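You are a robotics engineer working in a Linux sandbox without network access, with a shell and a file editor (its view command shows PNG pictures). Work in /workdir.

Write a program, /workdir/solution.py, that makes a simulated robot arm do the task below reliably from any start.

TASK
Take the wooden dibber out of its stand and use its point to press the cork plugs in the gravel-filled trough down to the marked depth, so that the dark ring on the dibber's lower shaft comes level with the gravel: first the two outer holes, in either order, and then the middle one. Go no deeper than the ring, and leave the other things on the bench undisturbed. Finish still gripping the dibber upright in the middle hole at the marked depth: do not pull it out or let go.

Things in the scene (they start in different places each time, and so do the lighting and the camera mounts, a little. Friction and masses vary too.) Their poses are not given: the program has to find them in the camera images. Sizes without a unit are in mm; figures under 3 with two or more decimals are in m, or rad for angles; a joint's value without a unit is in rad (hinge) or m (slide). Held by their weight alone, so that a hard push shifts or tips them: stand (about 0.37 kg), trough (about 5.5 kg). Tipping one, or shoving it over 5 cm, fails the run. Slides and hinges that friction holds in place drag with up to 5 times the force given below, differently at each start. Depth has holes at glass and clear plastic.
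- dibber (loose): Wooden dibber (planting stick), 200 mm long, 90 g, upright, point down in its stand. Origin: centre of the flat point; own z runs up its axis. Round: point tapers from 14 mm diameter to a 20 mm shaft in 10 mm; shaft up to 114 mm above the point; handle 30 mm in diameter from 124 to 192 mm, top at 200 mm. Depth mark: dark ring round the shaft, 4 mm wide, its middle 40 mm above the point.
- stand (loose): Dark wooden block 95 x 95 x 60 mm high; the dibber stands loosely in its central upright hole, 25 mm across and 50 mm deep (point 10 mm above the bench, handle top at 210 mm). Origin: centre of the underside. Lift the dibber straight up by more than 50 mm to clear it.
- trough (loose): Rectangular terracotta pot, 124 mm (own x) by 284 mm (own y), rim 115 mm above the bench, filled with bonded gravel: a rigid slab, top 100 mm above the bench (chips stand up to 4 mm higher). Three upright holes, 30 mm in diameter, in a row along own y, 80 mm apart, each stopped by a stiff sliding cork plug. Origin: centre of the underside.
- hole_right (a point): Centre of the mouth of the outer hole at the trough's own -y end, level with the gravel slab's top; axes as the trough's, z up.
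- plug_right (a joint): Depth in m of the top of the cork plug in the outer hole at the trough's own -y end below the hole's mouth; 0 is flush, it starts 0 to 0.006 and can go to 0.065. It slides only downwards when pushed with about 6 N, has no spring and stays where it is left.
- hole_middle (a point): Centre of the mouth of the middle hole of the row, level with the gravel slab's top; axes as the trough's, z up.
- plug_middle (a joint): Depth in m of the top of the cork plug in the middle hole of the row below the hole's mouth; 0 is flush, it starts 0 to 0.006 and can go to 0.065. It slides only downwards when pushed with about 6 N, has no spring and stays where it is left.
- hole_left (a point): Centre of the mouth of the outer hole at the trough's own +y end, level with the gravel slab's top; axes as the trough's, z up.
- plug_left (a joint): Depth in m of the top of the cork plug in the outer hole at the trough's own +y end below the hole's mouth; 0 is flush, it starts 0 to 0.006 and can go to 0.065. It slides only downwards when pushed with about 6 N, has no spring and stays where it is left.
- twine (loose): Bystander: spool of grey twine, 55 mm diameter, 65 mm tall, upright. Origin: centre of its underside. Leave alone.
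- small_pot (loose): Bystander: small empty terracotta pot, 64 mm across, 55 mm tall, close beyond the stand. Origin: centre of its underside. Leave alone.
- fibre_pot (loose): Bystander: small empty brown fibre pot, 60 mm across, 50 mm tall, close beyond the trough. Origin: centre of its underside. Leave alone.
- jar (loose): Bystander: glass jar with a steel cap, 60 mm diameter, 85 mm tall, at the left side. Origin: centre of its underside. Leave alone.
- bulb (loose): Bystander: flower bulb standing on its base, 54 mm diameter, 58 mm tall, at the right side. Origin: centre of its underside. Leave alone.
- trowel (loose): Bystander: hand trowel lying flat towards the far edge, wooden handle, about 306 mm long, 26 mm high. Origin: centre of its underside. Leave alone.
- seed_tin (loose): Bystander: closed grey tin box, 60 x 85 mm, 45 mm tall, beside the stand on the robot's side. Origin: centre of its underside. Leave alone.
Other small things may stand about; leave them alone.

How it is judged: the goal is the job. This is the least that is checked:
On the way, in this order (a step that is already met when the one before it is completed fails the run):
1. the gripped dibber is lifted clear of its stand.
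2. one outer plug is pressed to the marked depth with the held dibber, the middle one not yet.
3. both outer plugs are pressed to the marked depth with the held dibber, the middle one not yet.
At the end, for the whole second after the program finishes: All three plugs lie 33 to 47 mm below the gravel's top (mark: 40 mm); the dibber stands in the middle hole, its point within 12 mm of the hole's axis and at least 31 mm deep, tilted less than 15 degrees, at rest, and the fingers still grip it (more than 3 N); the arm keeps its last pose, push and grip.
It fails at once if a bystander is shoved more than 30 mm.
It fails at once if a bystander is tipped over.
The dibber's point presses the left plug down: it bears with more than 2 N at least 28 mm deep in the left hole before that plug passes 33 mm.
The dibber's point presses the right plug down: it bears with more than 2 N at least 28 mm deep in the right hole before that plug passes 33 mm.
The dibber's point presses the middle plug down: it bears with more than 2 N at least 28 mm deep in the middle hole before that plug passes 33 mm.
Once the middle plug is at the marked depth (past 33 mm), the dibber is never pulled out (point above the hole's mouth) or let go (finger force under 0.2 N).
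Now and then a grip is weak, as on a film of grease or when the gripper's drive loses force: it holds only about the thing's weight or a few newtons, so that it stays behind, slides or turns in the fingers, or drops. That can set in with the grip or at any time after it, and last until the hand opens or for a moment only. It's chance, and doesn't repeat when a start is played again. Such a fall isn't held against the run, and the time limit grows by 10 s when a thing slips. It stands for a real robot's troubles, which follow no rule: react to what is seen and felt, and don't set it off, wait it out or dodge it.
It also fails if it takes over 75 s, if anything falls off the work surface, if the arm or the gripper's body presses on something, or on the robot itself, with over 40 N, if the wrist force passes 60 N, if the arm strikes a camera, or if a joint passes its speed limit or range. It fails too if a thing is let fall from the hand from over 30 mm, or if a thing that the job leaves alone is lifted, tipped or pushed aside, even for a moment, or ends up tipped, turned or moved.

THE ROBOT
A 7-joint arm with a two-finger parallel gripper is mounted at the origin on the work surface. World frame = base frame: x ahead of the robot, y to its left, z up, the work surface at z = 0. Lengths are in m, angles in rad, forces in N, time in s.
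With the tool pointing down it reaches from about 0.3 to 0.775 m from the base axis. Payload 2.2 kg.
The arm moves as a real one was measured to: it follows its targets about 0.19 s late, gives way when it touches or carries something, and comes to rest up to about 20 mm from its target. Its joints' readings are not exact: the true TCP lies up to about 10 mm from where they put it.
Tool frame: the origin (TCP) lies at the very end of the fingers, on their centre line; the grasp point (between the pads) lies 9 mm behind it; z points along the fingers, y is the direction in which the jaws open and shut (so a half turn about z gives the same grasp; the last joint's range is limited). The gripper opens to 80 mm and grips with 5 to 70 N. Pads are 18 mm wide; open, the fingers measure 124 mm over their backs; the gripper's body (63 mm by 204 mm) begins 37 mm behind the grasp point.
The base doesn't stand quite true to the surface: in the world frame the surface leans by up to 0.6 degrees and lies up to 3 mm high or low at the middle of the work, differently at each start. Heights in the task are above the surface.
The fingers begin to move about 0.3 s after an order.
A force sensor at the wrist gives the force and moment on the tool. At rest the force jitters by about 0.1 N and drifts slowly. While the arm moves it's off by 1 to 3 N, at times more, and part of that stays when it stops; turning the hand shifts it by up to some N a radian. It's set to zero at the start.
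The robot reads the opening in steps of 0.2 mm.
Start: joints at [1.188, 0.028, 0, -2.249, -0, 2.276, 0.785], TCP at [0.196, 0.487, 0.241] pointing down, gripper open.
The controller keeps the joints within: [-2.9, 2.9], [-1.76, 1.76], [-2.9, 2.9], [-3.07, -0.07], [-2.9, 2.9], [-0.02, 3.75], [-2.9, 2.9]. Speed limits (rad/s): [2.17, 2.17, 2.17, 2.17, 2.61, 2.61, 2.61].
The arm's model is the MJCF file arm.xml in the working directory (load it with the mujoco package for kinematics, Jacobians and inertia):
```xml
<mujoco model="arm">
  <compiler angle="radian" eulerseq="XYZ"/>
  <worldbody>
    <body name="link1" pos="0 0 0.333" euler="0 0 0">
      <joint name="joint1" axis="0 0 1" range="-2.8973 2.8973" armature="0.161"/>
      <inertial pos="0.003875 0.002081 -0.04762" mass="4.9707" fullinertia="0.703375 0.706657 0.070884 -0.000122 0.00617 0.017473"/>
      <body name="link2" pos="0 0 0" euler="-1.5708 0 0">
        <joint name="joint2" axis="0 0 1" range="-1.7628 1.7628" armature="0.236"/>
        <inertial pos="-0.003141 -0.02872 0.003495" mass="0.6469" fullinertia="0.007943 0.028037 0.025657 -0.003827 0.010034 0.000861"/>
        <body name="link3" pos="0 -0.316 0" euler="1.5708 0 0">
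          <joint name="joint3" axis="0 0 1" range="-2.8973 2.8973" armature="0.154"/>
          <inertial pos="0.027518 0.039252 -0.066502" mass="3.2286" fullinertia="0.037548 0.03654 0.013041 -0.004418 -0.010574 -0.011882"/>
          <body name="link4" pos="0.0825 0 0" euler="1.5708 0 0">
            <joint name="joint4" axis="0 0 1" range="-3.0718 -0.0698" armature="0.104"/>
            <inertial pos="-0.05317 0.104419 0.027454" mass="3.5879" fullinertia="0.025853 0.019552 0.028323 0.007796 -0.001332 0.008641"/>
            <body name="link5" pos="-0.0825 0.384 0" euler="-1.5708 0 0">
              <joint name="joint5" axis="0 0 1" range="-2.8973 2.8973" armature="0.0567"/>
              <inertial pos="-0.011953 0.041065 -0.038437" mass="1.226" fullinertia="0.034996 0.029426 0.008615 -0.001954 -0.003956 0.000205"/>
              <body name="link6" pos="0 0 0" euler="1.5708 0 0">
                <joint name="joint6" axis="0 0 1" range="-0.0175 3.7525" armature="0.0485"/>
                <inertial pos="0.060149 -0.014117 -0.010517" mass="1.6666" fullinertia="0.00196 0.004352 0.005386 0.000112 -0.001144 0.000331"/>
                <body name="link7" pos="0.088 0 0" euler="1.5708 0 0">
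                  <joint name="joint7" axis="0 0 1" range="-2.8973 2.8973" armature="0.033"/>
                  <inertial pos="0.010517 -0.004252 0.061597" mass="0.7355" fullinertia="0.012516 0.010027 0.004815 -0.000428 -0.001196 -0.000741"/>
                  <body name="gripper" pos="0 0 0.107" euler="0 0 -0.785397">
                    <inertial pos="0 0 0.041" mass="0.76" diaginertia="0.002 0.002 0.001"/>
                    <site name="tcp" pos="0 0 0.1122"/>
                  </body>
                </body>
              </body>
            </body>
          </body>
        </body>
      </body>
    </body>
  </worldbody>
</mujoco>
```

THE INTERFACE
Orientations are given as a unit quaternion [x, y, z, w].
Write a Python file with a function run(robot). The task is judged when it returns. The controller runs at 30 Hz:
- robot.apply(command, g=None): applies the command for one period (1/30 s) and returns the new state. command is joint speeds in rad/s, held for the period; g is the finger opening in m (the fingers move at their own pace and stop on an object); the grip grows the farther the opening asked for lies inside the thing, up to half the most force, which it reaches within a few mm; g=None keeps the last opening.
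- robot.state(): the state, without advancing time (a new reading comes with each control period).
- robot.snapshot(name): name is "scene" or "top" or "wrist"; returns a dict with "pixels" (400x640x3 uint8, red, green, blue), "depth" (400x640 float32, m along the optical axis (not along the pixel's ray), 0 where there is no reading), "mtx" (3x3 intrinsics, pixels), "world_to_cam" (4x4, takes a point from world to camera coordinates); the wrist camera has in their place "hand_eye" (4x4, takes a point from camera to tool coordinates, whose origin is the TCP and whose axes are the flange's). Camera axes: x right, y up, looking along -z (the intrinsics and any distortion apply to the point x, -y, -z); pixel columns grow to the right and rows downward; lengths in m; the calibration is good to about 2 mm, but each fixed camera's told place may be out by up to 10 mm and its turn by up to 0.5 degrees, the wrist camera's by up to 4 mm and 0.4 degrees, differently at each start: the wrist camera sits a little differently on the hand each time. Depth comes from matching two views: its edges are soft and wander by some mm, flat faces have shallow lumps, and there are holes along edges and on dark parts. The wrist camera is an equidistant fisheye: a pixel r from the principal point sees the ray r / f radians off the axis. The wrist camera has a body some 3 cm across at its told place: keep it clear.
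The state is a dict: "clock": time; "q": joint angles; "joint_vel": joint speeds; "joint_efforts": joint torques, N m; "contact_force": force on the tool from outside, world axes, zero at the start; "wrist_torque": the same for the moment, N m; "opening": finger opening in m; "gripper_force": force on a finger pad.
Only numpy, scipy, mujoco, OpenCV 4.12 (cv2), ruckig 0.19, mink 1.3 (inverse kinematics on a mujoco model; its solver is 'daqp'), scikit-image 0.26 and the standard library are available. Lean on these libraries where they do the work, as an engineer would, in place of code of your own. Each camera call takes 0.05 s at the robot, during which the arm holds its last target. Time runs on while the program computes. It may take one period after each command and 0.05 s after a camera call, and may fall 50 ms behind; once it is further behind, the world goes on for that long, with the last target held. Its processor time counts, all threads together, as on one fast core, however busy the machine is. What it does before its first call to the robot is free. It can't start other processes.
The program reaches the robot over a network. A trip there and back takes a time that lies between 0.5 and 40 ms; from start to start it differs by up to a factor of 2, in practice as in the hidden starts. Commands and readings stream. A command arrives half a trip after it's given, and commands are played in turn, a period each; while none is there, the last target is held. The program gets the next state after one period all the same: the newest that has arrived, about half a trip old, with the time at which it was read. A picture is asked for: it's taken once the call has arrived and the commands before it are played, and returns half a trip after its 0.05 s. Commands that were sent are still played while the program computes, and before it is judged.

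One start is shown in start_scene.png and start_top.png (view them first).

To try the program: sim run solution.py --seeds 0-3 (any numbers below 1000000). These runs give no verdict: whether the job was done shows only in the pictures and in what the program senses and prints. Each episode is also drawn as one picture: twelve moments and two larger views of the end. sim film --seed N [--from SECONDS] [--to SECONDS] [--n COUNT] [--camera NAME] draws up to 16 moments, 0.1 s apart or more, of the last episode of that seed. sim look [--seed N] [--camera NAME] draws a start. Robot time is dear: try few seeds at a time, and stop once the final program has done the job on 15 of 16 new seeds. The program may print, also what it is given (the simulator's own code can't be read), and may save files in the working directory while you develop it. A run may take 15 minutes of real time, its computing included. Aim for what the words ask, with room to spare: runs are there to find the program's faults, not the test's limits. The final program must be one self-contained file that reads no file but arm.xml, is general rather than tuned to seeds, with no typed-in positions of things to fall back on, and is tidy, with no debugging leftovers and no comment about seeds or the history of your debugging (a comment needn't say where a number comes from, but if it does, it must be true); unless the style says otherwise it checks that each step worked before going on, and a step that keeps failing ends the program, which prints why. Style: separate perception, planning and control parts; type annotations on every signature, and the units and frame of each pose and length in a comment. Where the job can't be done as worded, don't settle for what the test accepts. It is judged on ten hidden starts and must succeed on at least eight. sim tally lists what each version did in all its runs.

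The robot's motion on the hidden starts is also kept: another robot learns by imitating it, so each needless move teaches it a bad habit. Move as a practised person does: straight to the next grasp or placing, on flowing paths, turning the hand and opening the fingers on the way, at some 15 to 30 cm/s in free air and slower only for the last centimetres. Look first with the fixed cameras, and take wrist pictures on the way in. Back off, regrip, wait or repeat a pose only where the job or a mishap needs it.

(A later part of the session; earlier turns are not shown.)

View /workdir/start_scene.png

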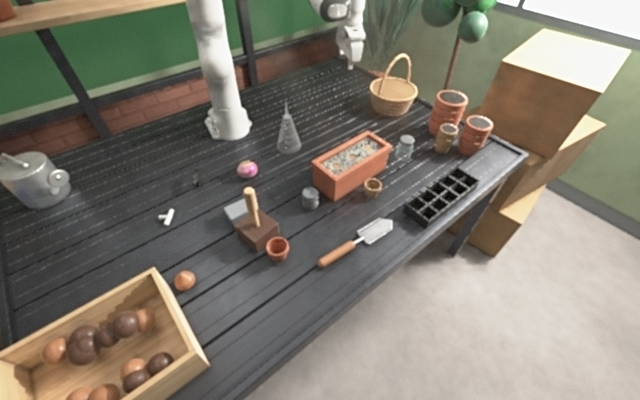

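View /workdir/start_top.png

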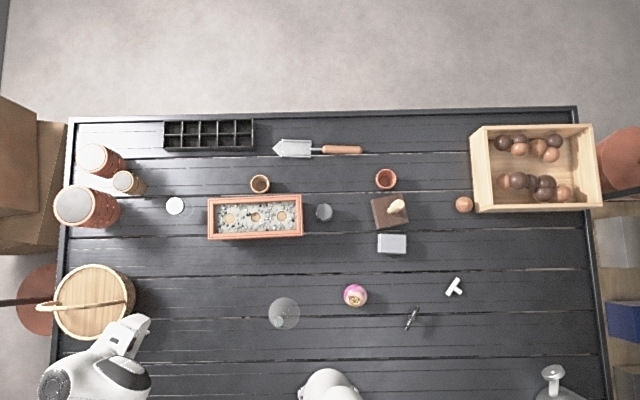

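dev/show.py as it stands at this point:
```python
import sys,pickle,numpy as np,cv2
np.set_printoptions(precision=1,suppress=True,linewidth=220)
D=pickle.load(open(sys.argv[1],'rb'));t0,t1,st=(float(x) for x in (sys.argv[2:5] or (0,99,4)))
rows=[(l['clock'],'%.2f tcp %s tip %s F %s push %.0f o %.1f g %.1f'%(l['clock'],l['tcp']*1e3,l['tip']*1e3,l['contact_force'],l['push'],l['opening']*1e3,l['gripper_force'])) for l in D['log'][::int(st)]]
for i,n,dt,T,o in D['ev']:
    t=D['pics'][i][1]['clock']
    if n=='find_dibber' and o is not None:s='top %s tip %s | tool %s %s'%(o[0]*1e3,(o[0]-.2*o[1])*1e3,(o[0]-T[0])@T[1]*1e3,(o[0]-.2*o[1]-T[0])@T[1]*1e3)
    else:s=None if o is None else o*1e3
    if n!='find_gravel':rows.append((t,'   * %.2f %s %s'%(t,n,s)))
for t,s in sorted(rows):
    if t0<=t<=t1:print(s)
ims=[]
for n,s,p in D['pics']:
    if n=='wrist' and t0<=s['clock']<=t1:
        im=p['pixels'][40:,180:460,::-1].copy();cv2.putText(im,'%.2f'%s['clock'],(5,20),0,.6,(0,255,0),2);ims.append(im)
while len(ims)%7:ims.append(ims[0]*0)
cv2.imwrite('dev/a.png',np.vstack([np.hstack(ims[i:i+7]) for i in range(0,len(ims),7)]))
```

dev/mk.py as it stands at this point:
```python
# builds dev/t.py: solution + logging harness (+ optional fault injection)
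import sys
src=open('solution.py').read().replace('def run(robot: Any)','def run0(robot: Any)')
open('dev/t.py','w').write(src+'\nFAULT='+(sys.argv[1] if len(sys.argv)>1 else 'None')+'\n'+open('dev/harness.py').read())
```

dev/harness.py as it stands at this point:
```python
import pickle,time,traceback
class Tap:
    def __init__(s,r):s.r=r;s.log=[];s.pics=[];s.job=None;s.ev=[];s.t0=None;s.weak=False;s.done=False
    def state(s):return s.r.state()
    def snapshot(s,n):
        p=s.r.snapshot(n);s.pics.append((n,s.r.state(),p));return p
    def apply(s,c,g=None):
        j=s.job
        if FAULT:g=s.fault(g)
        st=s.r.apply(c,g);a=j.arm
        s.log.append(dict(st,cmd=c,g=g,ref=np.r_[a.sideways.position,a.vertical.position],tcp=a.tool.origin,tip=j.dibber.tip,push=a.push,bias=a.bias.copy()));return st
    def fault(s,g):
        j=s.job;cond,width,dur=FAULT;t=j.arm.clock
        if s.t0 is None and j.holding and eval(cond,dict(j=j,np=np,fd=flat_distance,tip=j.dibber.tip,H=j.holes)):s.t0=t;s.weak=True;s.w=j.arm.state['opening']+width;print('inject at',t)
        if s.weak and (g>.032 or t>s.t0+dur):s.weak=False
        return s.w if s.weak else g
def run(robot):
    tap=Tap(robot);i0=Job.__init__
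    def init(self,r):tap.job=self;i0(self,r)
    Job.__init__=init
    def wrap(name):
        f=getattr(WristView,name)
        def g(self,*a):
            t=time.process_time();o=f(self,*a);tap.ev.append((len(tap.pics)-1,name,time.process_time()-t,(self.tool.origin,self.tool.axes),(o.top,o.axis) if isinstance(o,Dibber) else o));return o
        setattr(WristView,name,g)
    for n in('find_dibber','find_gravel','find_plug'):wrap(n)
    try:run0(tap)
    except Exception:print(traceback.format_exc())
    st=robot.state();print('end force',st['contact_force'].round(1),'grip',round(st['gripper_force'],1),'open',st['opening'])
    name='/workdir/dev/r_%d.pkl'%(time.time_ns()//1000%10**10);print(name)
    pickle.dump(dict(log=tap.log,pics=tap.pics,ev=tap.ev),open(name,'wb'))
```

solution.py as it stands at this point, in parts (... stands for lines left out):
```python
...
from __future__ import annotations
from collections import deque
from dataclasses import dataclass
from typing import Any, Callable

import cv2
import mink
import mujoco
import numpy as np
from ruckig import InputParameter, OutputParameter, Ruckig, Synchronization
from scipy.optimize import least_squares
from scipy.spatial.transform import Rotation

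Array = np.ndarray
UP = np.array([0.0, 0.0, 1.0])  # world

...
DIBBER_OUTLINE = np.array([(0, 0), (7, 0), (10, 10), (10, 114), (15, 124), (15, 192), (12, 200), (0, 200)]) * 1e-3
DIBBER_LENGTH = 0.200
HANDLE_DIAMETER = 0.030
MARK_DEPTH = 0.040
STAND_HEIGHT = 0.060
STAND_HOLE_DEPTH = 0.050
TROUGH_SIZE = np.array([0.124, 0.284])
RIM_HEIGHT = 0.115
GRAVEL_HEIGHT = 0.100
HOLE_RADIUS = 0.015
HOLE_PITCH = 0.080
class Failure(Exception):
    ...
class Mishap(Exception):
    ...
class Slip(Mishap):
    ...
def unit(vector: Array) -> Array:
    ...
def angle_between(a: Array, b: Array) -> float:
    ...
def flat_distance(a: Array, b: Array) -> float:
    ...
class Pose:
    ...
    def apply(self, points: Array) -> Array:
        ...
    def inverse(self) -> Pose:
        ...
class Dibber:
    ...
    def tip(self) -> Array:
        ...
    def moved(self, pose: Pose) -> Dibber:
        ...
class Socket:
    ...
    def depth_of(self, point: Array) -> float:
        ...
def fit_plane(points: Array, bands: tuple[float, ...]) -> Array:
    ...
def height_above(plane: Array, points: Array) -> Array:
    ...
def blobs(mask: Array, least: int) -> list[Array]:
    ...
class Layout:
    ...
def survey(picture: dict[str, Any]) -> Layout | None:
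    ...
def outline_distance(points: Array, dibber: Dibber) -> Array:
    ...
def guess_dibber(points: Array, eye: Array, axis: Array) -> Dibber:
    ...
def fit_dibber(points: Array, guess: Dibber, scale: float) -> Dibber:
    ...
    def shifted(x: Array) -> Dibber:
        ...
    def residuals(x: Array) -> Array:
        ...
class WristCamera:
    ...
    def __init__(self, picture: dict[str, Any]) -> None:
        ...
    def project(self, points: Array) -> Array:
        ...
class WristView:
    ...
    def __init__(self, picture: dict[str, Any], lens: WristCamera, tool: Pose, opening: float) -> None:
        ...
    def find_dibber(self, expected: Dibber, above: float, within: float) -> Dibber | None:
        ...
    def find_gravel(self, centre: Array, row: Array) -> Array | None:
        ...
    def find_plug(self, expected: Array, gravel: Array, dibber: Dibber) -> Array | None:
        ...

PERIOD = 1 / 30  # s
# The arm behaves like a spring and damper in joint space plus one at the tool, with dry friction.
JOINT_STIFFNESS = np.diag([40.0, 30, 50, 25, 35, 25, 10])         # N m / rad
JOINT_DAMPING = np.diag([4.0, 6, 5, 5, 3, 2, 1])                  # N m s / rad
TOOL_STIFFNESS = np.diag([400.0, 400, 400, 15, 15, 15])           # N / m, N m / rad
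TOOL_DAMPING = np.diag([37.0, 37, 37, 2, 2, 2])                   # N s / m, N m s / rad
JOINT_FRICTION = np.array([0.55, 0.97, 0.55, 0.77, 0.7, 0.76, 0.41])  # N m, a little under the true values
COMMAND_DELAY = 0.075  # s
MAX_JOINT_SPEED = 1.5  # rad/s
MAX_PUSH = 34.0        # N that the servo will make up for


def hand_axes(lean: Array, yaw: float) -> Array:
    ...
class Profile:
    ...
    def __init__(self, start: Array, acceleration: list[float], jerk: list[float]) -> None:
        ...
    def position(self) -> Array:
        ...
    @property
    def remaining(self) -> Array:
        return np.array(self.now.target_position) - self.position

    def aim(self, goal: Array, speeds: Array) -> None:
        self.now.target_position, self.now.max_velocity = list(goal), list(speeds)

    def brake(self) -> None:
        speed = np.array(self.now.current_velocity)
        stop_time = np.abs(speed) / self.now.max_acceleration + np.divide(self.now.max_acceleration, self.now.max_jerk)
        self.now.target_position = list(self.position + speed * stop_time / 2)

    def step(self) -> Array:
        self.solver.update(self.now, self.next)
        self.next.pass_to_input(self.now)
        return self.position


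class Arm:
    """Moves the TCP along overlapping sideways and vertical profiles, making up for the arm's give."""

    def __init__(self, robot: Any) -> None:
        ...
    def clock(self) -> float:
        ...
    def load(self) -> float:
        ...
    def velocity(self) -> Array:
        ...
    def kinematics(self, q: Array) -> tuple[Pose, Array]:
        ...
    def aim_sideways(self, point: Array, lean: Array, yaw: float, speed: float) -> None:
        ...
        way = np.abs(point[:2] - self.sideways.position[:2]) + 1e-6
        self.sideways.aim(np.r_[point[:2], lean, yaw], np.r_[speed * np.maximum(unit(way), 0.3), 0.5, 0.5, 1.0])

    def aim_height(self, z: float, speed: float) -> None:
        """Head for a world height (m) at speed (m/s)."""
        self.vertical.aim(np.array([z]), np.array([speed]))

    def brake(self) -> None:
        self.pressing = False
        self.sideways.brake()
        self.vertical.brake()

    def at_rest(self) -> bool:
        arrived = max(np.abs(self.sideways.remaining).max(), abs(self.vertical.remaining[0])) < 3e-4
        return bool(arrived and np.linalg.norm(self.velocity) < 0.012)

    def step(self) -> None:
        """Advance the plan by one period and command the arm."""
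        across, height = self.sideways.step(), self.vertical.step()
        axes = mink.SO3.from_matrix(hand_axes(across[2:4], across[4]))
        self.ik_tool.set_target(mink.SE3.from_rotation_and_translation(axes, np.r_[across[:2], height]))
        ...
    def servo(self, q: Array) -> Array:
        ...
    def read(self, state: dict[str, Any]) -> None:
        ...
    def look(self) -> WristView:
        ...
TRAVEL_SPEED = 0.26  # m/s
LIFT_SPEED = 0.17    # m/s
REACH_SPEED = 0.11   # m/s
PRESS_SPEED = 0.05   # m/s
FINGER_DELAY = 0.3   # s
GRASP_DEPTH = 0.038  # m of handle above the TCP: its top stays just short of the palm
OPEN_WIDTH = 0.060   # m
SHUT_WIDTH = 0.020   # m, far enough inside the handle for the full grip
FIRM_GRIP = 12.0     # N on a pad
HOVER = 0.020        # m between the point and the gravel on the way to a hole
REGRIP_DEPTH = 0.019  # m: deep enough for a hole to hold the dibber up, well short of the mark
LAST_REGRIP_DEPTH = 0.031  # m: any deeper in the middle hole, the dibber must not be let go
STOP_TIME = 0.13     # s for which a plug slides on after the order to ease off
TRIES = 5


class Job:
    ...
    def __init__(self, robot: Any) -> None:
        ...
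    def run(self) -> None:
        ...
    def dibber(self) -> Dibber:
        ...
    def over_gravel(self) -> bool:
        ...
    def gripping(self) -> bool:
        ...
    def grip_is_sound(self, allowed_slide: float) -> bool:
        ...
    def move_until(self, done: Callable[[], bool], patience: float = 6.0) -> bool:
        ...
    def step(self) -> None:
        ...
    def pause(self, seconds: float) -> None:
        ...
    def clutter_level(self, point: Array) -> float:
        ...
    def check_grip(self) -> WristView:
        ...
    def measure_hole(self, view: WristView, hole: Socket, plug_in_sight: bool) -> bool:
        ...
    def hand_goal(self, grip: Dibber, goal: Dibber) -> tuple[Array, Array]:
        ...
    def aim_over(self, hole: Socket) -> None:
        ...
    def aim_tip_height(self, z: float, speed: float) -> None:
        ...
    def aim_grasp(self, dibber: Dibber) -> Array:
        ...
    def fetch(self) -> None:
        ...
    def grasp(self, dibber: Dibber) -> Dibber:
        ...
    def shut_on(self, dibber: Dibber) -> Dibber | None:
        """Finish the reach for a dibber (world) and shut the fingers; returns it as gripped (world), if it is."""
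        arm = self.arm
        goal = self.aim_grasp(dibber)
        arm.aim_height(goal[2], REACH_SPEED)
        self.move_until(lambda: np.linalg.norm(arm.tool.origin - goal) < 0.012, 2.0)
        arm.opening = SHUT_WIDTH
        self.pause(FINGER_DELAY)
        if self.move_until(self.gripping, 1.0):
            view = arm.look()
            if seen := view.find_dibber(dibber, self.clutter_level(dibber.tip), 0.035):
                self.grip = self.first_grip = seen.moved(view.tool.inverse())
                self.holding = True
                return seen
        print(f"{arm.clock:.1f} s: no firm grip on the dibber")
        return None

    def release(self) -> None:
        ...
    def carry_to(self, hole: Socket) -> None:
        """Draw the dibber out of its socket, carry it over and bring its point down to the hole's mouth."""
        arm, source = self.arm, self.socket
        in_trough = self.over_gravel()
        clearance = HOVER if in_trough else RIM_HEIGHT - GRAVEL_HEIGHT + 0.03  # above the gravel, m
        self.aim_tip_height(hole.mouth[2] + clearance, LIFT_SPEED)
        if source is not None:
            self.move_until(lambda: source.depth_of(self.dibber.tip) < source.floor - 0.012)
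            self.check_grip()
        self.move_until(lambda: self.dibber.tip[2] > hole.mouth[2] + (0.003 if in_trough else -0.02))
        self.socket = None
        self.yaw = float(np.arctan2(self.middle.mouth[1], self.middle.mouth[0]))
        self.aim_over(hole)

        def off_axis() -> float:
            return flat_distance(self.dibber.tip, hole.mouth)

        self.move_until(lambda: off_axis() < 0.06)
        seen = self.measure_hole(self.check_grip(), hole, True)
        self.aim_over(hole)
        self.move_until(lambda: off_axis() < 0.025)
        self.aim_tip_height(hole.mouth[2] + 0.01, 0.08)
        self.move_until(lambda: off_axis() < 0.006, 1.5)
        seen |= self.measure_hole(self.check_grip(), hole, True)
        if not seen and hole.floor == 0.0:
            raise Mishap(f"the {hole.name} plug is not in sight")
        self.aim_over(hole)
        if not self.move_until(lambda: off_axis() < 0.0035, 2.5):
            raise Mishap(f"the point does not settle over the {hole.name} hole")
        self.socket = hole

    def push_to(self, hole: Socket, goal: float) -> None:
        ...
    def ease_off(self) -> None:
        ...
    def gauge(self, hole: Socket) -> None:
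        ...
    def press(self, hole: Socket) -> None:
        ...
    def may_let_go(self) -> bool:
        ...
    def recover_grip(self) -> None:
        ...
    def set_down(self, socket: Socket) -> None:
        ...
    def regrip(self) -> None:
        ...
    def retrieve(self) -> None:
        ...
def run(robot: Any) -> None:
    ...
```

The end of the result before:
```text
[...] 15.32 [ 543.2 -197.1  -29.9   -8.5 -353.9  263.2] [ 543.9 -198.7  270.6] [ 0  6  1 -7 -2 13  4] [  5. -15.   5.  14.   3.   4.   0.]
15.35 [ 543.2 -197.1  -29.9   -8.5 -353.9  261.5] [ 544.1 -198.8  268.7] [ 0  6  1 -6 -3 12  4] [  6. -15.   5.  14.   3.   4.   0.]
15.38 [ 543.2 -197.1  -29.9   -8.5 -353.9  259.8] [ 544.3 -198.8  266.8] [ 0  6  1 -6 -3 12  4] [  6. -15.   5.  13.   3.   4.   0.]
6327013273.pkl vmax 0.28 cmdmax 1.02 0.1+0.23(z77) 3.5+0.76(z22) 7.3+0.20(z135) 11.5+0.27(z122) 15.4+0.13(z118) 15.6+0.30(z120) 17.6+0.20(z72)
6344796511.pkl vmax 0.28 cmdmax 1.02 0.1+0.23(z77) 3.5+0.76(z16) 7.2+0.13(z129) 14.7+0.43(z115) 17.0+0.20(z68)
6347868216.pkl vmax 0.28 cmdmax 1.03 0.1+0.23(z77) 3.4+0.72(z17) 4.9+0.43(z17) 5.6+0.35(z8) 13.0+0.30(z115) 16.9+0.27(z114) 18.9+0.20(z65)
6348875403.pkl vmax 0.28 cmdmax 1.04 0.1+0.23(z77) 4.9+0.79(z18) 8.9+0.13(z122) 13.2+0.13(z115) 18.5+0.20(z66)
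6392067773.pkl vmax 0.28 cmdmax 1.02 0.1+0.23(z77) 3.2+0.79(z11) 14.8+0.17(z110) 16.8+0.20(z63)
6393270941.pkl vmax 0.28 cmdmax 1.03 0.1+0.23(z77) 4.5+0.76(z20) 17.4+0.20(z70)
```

```bash
cd /workdir; cat dev/edlib.py - > dev/ed4.py <<'E'
rep("[0.55, 0.97, 0.55, 0.77, 0.7, 0.76, 0.41])  # N m, a little under the true values","[0.7, 1.05, 0.65, 0.85, 0.72, 0.8, 0.42])  # N m")
rep("off_axis() < 0.0035, 2.5","off_axis() < 0.0045, 2.5")
rep("lambda: np.linalg.norm(arm.tool.origin - goal) < 0.012, 2.0)","lambda: np.linalg.norm(arm.tool.origin - goal) < 0.012 - 0.17 * arm.velocity[2], 2.0)")
between("    def brake(self) -> None:\n        speed","    def step(self) -> Array",'''    def brake(self) -> None:
        """Make the nearest possible stopping place the goal."""
        stop = Trajectory(self.now.degrees_of_freedom)
        self.now.control_interface = ControlInterface.Velocity
        self.solver.calculate(self.now, stop)
        self.now.control_interface = ControlInterface.Position
        self.now.target_position = stop.at_time(stop.duration)[0]

''')
rep("import InputParameter, OutputParameter, Ruckig, Synchronization","import ControlInterface, InputParameter, OutputParameter, Ruckig, Synchronization, Trajectory")
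rep("HOVER = 0.020","HOVER = 0.017")
open('solution.py','w').write(s)
h=open('dev/harness.py').read()
h=h.replace("cond,width,dur=FAULT","cond,width,dur,_=FAULT").replace("s.w=j.arm.state['opening']+width","s.w=width").replace("st=s.r.apply(c,g);a=j.arm","st=s.spoof(s.r.apply(c,g));a=j.arm").replace("def state(s):return s.r.state()","""def state(s):return s.spoof(s.r.state())
    def spoof(s,st):
        st=dict(st,true_force=st['gripper_force'])
        if s.weak and FAULT[3]:
            st['gripper_force']=35.
            if s.job.holding and s.job.grip.top[2]+0<0 and s.job.arm.tool.origin[2]-s.z0>.034 and FAULT[3]==2:st['opening']=.02
        return st""").replace("print('inject at',t)","s.z0=j.arm.tool.origin[2];print('inject at',t)")
open('dev/harness.py','w').write(h)
E
python dev/ed4.py; mv dev/r_* dev/old
t(){ python dev/mk.py "$2"; cp dev/t.py dev/t_$1.py; sim run dev/t_$1.py --seeds $1 | grep -v '^1 run'; }
t 20 "('True',.0308,99,2)"
t 21 "('H[0].floor>0 and H[0].depth_of(tip)>.036',.0308,99,2)"
t 22 "('H[0].floor>.03 and j.socket is None',.0308,99,0)"
t 23 "('j.socket is j.middle',.0301,99,1)"
```

```text
seed 20: ran (21.47 s, 0.1 s of it while the program computed)
  peaks (forces smoothed over 0.04 s; joint_speed as a share of its limit): {'wrist_N': 12.08, 'joint_speed': 0.31}
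  printed:
    inject at 5.0333
    5.5 s: the dibber has moved in the fingers
    12.7 s: right plug pressed 39.0 mm deep
    16.4 s: left plug pressed 39.9 mm deep
    19.8 s: middle plug pressed 39.8 mm deep
    Done.
    end force [ 0.8 -0.4  1.2] grip 35.0 open 0.029232
    /workdir/dev/r_6524199389.pkl
seed 20 drawn, picture: /workdir/pics/film_21_20.png
seed 21: ran (20.46 s)
  peaks (forces smoothed over 0.04 s; joint_speed as a share of its limit): {'wrist_N': 11.97, 'joint_speed': 0.25}
  printed:
    inject at 8.825
    9.1 s: left plug pressed 39.8 mm deep
    9.5 s: the dibber has moved in the fingers
    15.0 s: right plug pressed 39.4 mm deep
    18.8 s: middle plug pressed 40.7 mm deep
    Done.
    end force [ 0.  -0.4  0.6] grip 34.9 open 0.029232
    /workdir/dev/r_6591401055.pkl
seed 21 drawn, picture: /workdir/pics/film_22_21.png
seed 22: ran (27.97 s)
  peaks (forces smoothed over 0.04 s; joint_speed as a share of its limit): {'wrist_N': 30.43, 'joint_speed': 0.31}
  printed:
    10.6 s: right plug pressed 39.6 mm deep
    inject at 11.175
    11.5 s: the grip has lost its force
    15.2 s: no firm grip on the dibber
    22.9 s: left plug pressed 39.9 mm deep
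    26.3 s: middle plug pressed 40.0 mm deep
    Done.
    end force [-0.5  0.2  1.2] grip 35.0 open 0.029232
    /workdir/dev/r_6683067755.pkl
seed 22 drawn, picture: /workdir/pics/film_23_22.png
seed 23: ran (20.17 s)
  peaks (forces smoothed over 0.04 s; joint_speed as a share of its limit): {'wrist_N': 12.08, 'joint_speed': 0.25}
  printed:
    8.8 s: left plug pressed 38.8 mm deep
    12.5 s: right plug pressed 39.9 mm deep
    inject at 14.3417
    15.1 s: the dibber has moved in the fingers
    16.1 s: the grip is renewed now that the hole holds the dibber
    18.5 s: middle plug pressed 39.5 mm deep
    Done.
    end force [-0.3 -1.2 -0.7] grip 35.0 open 0.029232
    /workdir/dev/r_6751401553.pkl
seed 23 drawn, picture: /workdir/pics/film_24_23.png
```

```bash
cd /workdir; python dev/show.py dev/r_6751401553.pkl 14.3 18.6 4;  python dev/show.py dev/r_6683067755.pkl 11 21.5 5
```

View /workdir/dev/a.png

```text
14.41 tcp [ 571.4 -226.9  283.7] tip [ 572.2 -232.4  121.6] F [-0.9 -1.  -1.1] push 0 o 29.2 g 35.0
14.54 tcp [ 572.5 -227.1  284.4] tip [ 573.5 -232.7  122.3] F [-1.1 -1.2 -0.9] push 0 o 29.2 g 35.0
14.68 tcp [ 572.8 -226.8  280.3] tip [ 573.3 -232.1  118.2] F [-0.8 -1.2 -0.5] push 0 o 29.6 g 35.0
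14.81 tcp [ 574.  -226.6  272.8] tip [ 574.9 -232.   110.7] F [-0.5 -0.9 -0. ] push 0 o 30.0 g 35.0
14.94 tcp [ 574.6 -226.5  266.5] tip [ 575.9 -231.8  104.4] F [-0.5 -1.3  0.2] push 0 o 30.0 g 35.0
15.07 tcp [ 574.4 -226.2  260.8] tip [ 576.  -231.6   98.7] F [-0.6 -1.1  0.4] push 0 o 30.0 g 35.0
   * 15.13 find_dibber top [ 573.6 -224.2  307.4] tip [ 575.3 -232.3  107.6] | tool [ -0.2  -0.  -48.6] [ -0.5   0.6 151.4]
15.27 tcp [ 575.6 -226.5  257.1] tip [ 577.5 -233.   105.8] F [-1.  -0.9  5. ] push 0 o 30.0 g 35.0
15.40 tcp [ 576.  -226.5  257.1] tip [ 578.2 -233.1  105.8] F [-1.1 -0.7  4.6] push 0 o 30.0 g 35.0
15.53 tcp [ 576.  -226.4  257.2] tip [ 578.3 -232.9  105.9] F [-0.8 -0.7  3.6] push 0 o 30.0 g 35.0
   * 15.62 find_dibber top [ 574.9 -224.1  307.7] tip [ 575.5 -231.9  107.9] | tool [ -0.2  -0.  -50.6] [ -3.3   0.8 149.4]
15.72 tcp [ 575.7 -226.2  257.1] tip [ 574.9 -231.8  107.8] F [-1.1 -1.   4.7] push 4 o 30.0 g 35.0
15.85 tcp [ 575.5 -226.   256.8] tip [ 574.6 -231.4  107.5] F [-1.3 -1.6 10.9] push 8 o 30.0 g 35.0
15.98 tcp [ 576.4 -225.4  255.1] tip [ 576.8 -230.4  105.8] F [-1.7 -1.2 12. ] push 12 o 30.0 g 35.0
   * 16.11 find_dibber top [ 573.8 -222.7  299.8] tip [ 575.2 -232.   100.1] | tool [ -0.4  -0.4 -51. ] [ -3.2   3.2 149. ]
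16.18 tcp [ 574.6 -224.8  243. ] tip [ 574.3 -231.7   94.2] F [-0.2 -1.7 10.9] push 6 o 30.0 g 35.0
16.31 tcp [ 575.  -224.9  237. ] tip [ 574.7 -231.8   88.2] F [-1.4 -1.3  6.5] push 1 o 30.0 g 35.0
   * 16.46 find_dibber top [ 574.  -222.8  287.9] tip [ 575.7 -231.8   88.1] | tool [ -0.2  -0.5 -50.5] [ -2.8   2.8 149.4]
   * 16.51 find_dibber top [ 573.8 -222.7  287.9] tip [ 575.7 -231.9   88.1] | tool [ -0.4  -0.5 -50.5] [ -2.6   2.9 149.5]
16.54 tcp [ 575.1 -225.   237.5] tip [ 575.1 -231.6   88.2] F [-0.5 -1.3  0.3] push 0 o 30.0 g 0.3
16.68 tcp [ 574.8 -224.9  237.4] tip [ 574.7 -231.5   88.1] F [-0.6 -1.1  0.3] push 0 o 30.0 g 0.3
16.81 tcp [ 574.8 -224.9  237.5] tip [ 574.6 -231.4   88.2] F [-0.4 -1.1 -0.5] push 0 o 30.0 g 0.3
16.94 tcp [ 574.9 -224.9  237.9] tip [ 574.6 -231.4   88.6] F [-1.  -1.1 -0.4] push 0 o 39.4 g 0.0
17.07 tcp [ 574.7 -224.1  241.5] tip [ 573.4 -230.9   92.2] F [-0.7 -1.9 -0.3] push 0 o 43.6 g 0.0
17.21 tcp [ 574.9 -222.5  248.8] tip [ 572.7 -230.3   99.5] F [-0.9 -1.   0.7] push 0 o 44.1 g 0.0
17.34 tcp [ 575.2 -222.4  251.1] tip [ 573.1 -230.3  101.8] F [-0.7 -0.9 -0.3] push 0 o 44.1 g 0.0
17.48 tcp [ 575.  -222.4  250.9] tip [ 572.9 -230.4  101.7] F [-0.5 -1.3 -0. ] push 0 o 44.1 g 0.0
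17.61 tcp [ 574.6 -222.6  250.5] tip [ 572.3 -230.6  101.2] F [-0.4 -1.   0.1] push 0 o 34.7 g 0.0
   * 17.73 find_dibber top [ 576.  -221.9  287.9] tip [ 576.  -232.2   88.2] | tool [  2.   -0.2 -37.5] [  1.    1.9 162.5]
   * 17.78 find_dibber top [ 575.8 -222.2  288.1] tip [ 575.8 -232.2   88.3] | tool [  2.   -0.  -37.7] [  0.9   1.8 162.3]
17.85 tcp [ 574.3 -223.1  250.4] tip [ 575.8 -232.2   88.3] F [-0.7 -0.7  0.1] push 0 o 29.2 g 35.0
17.98 tcp [ 574.2 -223.2  250.3] tip [ 575.7 -232.3   88.2] F [-0.5  0.   3.4] push 1 o 29.2 g 35.0
18.12 tcp [ 574.3 -224.4  249.9] tip [ 577.  -232.3   87.8] F [-1.6 -0.7  9.4] push 6 o 29.2 g 35.0
18.25 tcp [ 573.6 -226.9  249. ] tip [ 577.6 -232.9   86.8] F [-1.3 -1.4 11.2] push 11 o 29.2 g 35.0
18.38 tcp [ 572.1 -226.3  243.4] tip [ 575.9 -232.    81.2] F [-1.5 -1.3 11.4] push 8 o 29.2 g 35.0
   * 18.54 find_dibber top [ 572.8 -225.2  274.6] tip [ 575.7 -232.2   74.7] | tool [  1.9  -0.1 -37.7] [  1.4   2.7 162.3]
18.57 tcp [ 572.3 -225.6  235.8] tip [ 576.4 -232.5   73.7] F [-1.4 -1.8  7.2] push 2 o 29.2 g 35.0
   * 11.04 find_dibber top [568.4 186.7 281.1] tip [572.  183.8  81.1] | tool [ -0.7   0.7 -38.2] [ -0.5  -2.2 161.8]
11.14 tcp [570.  186.2 262.5] tip [572.4 183.3 100.8] F [ 1.3  1.  -0.3] push 0 o 29.2 g 34.9
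11.31 tcp [569.7 185.8 281.4] tip [572.7 182.9 119.7] F [-0.3  0.2  0.1] push 0 o 29.2 g 34.9
11.47 tcp [568.9 186.5 283.9] tip [571.8 183.6 122.2] F [ 0.1 -1.3 -1.7] push 0 o 29.2 g 34.9
11.64 tcp [565.  200.3 281.8] tip [567.5 197.3 120. ] F [-0.1 -0.8 -0.1] push 0 o 30.7 g 0.0
11.81 tcp [561.9 232.8 282.1] tip [564.1 229.7 120.3] F [ 1.7 -1.1  0.2] push 0 o 30.9 g 0.0
11.97 tcp [560.7 267.4 282.6] tip [563.  264.4 120.8] F [-0.4  0.6  0.6] push 0 o 30.9 g 0.0
12.14 tcp [560.4 288.9 282.7] tip [563.1 286.1 121. ] F [0.4 1.2 0.2] push 0 o 30.9 g 0.0
   * 12.27 find_dibber top [571.8 243.  255. ] tip [575.2 173.4  67.5] | tool [-11.   49.2  29.6] [-39.4 106.9 219. ]
   * 12.32 find_dibber top [571.3 243.1 254.9] tip [574.6 177.   66.2] | tool [-11.4  49.   29.7] [-38.5 103.6 220.2]
12.43 tcp [560.5 293.  282.9] tip [575.2 173.3  67.5] F [-0.2  0.2  0.1] push 0 o 30.9 g 0.0
12.59 tcp [560.5 293.  283.1] tip [575.3 173.4  67.6] F [-0.2  0.1  0.1] push 0 o 30.9 g 0.0
12.76 tcp [560.5 293.  283.6] tip [575.5 173.5  68.1] F [-0.1  0.2  0.3] push 0 o 39.2 g 0.0
12.93 tcp [559.4 290.5 279.4] tip [574.4 168.1  65.5] F [-0.4  0.5  0.7] push 0 o 43.8 g 0.0
13.09 tcp [560.4 278.7 260.9] tip [574.8 143.4  55. ] F [-0.9  0.2 -0.3] push 0 o 44.1 g 0.0
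13.26 tcp [568.1 264.7 247.4] tip [585.7 113.4  53.1] F [ 0.7  4.1 10.9] push 0 o 44.1 g 5.9
13.43 tcp [574.  252.4 246.8] tip [594.7  86.5  65.2] F [ 0.3  3.7 14.4] push 0 o 44.1 g 7.2
13.59 tcp [575.  240.1 245. ] tip [596.1  64.2  73.1] F [ 0.8  2.8 13.5] push 0 o 44.1 g 7.1
13.76 tcp [575.6 233.5 240.7] tip [594.9  54.6  71.7] F [ 0.4  3.7 13.2] push 0 o 44.1 g 6.7
13.93 tcp [576.  228.6 233. ] tip [592.   48.7  64.8] F [ 1.4  2.2 13.3] push 0 o 44.1 g 6.6
14.09 tcp [575.9 227.4 228.9] tip [590.4  47.2  60.8] F [ 1.2  2.5 17.8] push 0 o 44.1 g 8.9
14.26 tcp [575.9 228.5 229.4] tip [591.1  48.5  61.2] F [ 0.9  3.5 21.7] push 0 o 32.5 g 10.9
14.43 tcp [575.3 231.6 230.1] tip [591.3  52.2  61.4] F [ 0.7  2.9 22.8] push 0 o 20.7 g 11.5
14.59 tcp [575.  232.3 230.1] tip [590.8  53.1  61.1] F [ 0.9  2.8 24.1] push 0 o 20.1 g 12.1
14.76 tcp [575.  232.2 230. ] tip [590.4  53.1  60.7] F [ 0.9  3.3 25.8] push 0 o 20.1 g 13.0
14.93 tcp [574.9 232.2 230. ] tip [590.2  53.3  60.5] F [ 1.   3.1 26.2] push 0 o 20.1 g 13.2
15.09 tcp [574.9 232.2 229.9] tip [590.1  53.4  60.5] F [ 1.   3.2 26.1] push 0 o 20.1 g 13.2
15.26 tcp [574.8 232.2 229.9] tip [590.1  53.3  60.4] F [ 1.1  3.4 27.3] push 0 o 20.1 g 13.7
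15.43 tcp [574.8 232.2 229.8] tip [590.   53.3  60.4] F [ 1.2  3.5 28.9] push 0 o 20.1 g 14.5
15.59 tcp [574.3 232.3 229.3] tip [589.3  53.4  59.9] F [ 1.5  5.1 29. ] push 0 o 28.6 g 14.6
15.76 tcp [573.5 232.4 227.9] tip [588.3  53.4  58.6] F [ 1.8  4.5 29.7] push 0 o 44.9 g 14.9
   * 15.85 find_dibber top [582.  203.5 237.2] tip [570.5 178.7  39.1] | tool [-4.7 31.3  0.3] [ -2.4 -13.5 195.2]
15.98 tcp [572.9 232.1 226.2] tip [587.2  52.8  57.1] F [ 2.5  4.  29.9] push 0 o 59.7 g 15.1
16.15 tcp [573.  232.  226.3] tip [587.7  52.8  57.2] F [ 1.6  3.2 23.3] push 0 o 60.1 g 11.7
16.32 tcp [569.2 229.8 227.9] tip [580.4  49.9  59.2] F [ 0.9  0.9 12.2] push 0 o 60.1 g 6.0
16.48 tcp [564.5 226.7 229.3] tip [569.9  45.1  62. ] F [-0.2  0.8  7.9] push 0 o 60.1 g 3.7
16.65 tcp [562.9 225.1 229.6] tip [566.6  42.6  63.5] F [0.  0.8 5.2] push 0 o 60.1 g 2.6
16.82 tcp [563.4 225.4 230.3] tip [567.4  42.9  64.1] F [-0.4  0.4  0.4] push 0 o 60.1 g 0.2
16.98 tcp [565.1 226.2 232.5] tip [569.7  44.2  65.9] F [-0.8 -0.6 -0.4] push 0 o 60.1 g 0.0
17.15 tcp [568.2 227.6 239.5] tip [574.4  46.3  72.1] F [-0.5  0.2  0.1] push 0 o 60.1 g 0.0
17.32 tcp [570.2 228.9 249.2] tip [578.2  48.3  81. ] F [-0.1 -0.1  0.3] push 0 o 60.1 g 0.0
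17.48 tcp [571.  229.5 257.4] tip [580.8  49.7  88.6] F [-0.7  0.5 -0.9] push 0 o 60.1 g 0.0
17.65 tcp [572.5 225.2 263.7] tip [580.2  51.4  88.6] F [ 0.5  1.  -0.1] push 0 o 60.1 g 0.0
17.82 tcp [577.1 211.8 266.3] tip [580.4  52.5  77.7] F [-0.1  0.3  1.4] push 0 o 60.1 g 0.0
17.98 tcp [579.4 198.  256. ] tip [577.8  52.7  56.4] F [-1.  -0.9 -0.3] push 0 o 60.1 g 0.0
   * 18.12 find_dibber top [584.6 208.6 235.9] tip [569.4 176.8  39.1] | tool [ 12.1 -10.6   3.4] [  6.7  -5.9 203.3]
18.22 tcp [577.5 195.2 227.3] tip [573.1  56.   23.4] F [-1.  -0.4 -0.2] push 0 o 60.1 g 0.0
18.38 tcp [576.  199.3 212.4] tip [570.5  58.6   9.6] F [ 0.5  0.9 -0.7] push 0 o 60.1 g 0.0
18.55 tcp [577.8 203.5 199.4] tip [571.1  57.6   0.3] F [ 0.6  0.5 -0.2] push 0 o 57.2 g 0.0
18.72 tcp [580.5 204.5 196.7] tip [573.6  58.1  -1.9] F [-0.1  0.   0.1] push 0 o 41.8 g 0.0
   * 18.91 find_dibber top [584.2 209.1 237. ] tip [569.2 177.1  40.2] | tool [ -1.3   0.1 -39.2] [ -1.6   1.  160.8]
18.94 tcp [582.4 203.5 198.3] tip [569.2 176.9  40.2] F [-0.6  0.7  0.2] push 0 o 29.2 g 35.0
19.11 tcp [582.4 203.5 198.4] tip [569.3 177.   40.3] F [-0.5 -0.  -1.3] push 0 o 29.2 g 35.0
19.27 tcp [582.3 203.2 204.1] tip [569.3 176.5  46. ] F [-1.   1.  -2.4] push 0 o 29.2 g 35.0
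19.44 tcp [583.  202.5 228.4] tip [570.1 175.5  70.3] F [-0.5  1.6 -1.9] push 0 o 29.2 g 35.0
   * 19.53 find_dibber top [584.9 207.9 281.3] tip [571.  176.7  84.2] | tool [ -1.5   0.2 -39. ] [ -0.4   0.5 161. ]
19.67 tcp [583.1 201.8 268.3] tip [570.9 175.9 109.9] F [-0.8 -0.1  0.2] push 0 o 29.2 g 35.0
19.83 tcp [582.6 201.4 280. ] tip [570.4 175.3 121.5] F [ 0.  -0.1 -0.3] push 0 o 29.2 g 35.0
20.00 tcp [580.4 206.6 279.3] tip [568.2 180.5 120.9] F [-1.  -1.7 -1.6] push 0 o 29.2 g 35.0
20.17 tcp [575.7 229.8 277.8] tip [566.  207.3 118.7] F [ 0.3 -1.1 -1. ] push 0 o 29.2 g 35.0
20.33 tcp [566.8 268.4 278.6] tip [560.9 252.2 118.5] F [ 0.8 -0.3 -0.1] push 0 o 29.2 g 35.0
   * 20.50 find_dibber top [556.9 305.9 317.6] tip [554.  292.8 118.1] | tool [ -1.3   0.  -38.9] [ -1.4   1.4 161.1]
   * 20.50 find_plug [551.5 345.4 104.1]
20.57 tcp [553.6 320.8 278.1] tip [551.6 312.3 117.3] F [-0.4  1.3 -1.5] push 0 o 29.2 g 35.0
20.73 tcp [550.5 337.7 276.9] tip [549.9 332.  115.9] F [-0.7  1.3 -1.5] push 0 o 29.2 g 35.0
   * 20.89 find_dibber top [549.6 344.3 315.8] tip [552.6 342.  115.8] | tool [ -1.3   0.  -39. ] [ -1.4   1.1 161. ]
   * 20.89 find_plug [553.5 344.4 104.6]
20.96 tcp [551.3 346.  274.8] tip [554.2 344.7 113.9] F [-0.8  0.2 -0.9] push 0 o 29.2 g 35.0
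21.12 tcp [550.4 345.8 272.3] tip [553.4 344.7 111.4] F [-0.2 -0.1 -0.8] push 0 o 29.2 g 35.0
21.29 tcp [549.7 346.3 269.4] tip [552.7 344.  108.5] F [ 0.1  0.6 -1.1] push 0 o 29.2 g 35.0
21.46 tcp [548.8 347.2 260.9] tip [551.4 344.6  99.9] F [-0.5 -0.6  7.6] push 0 o 29.2 g 35.0
```

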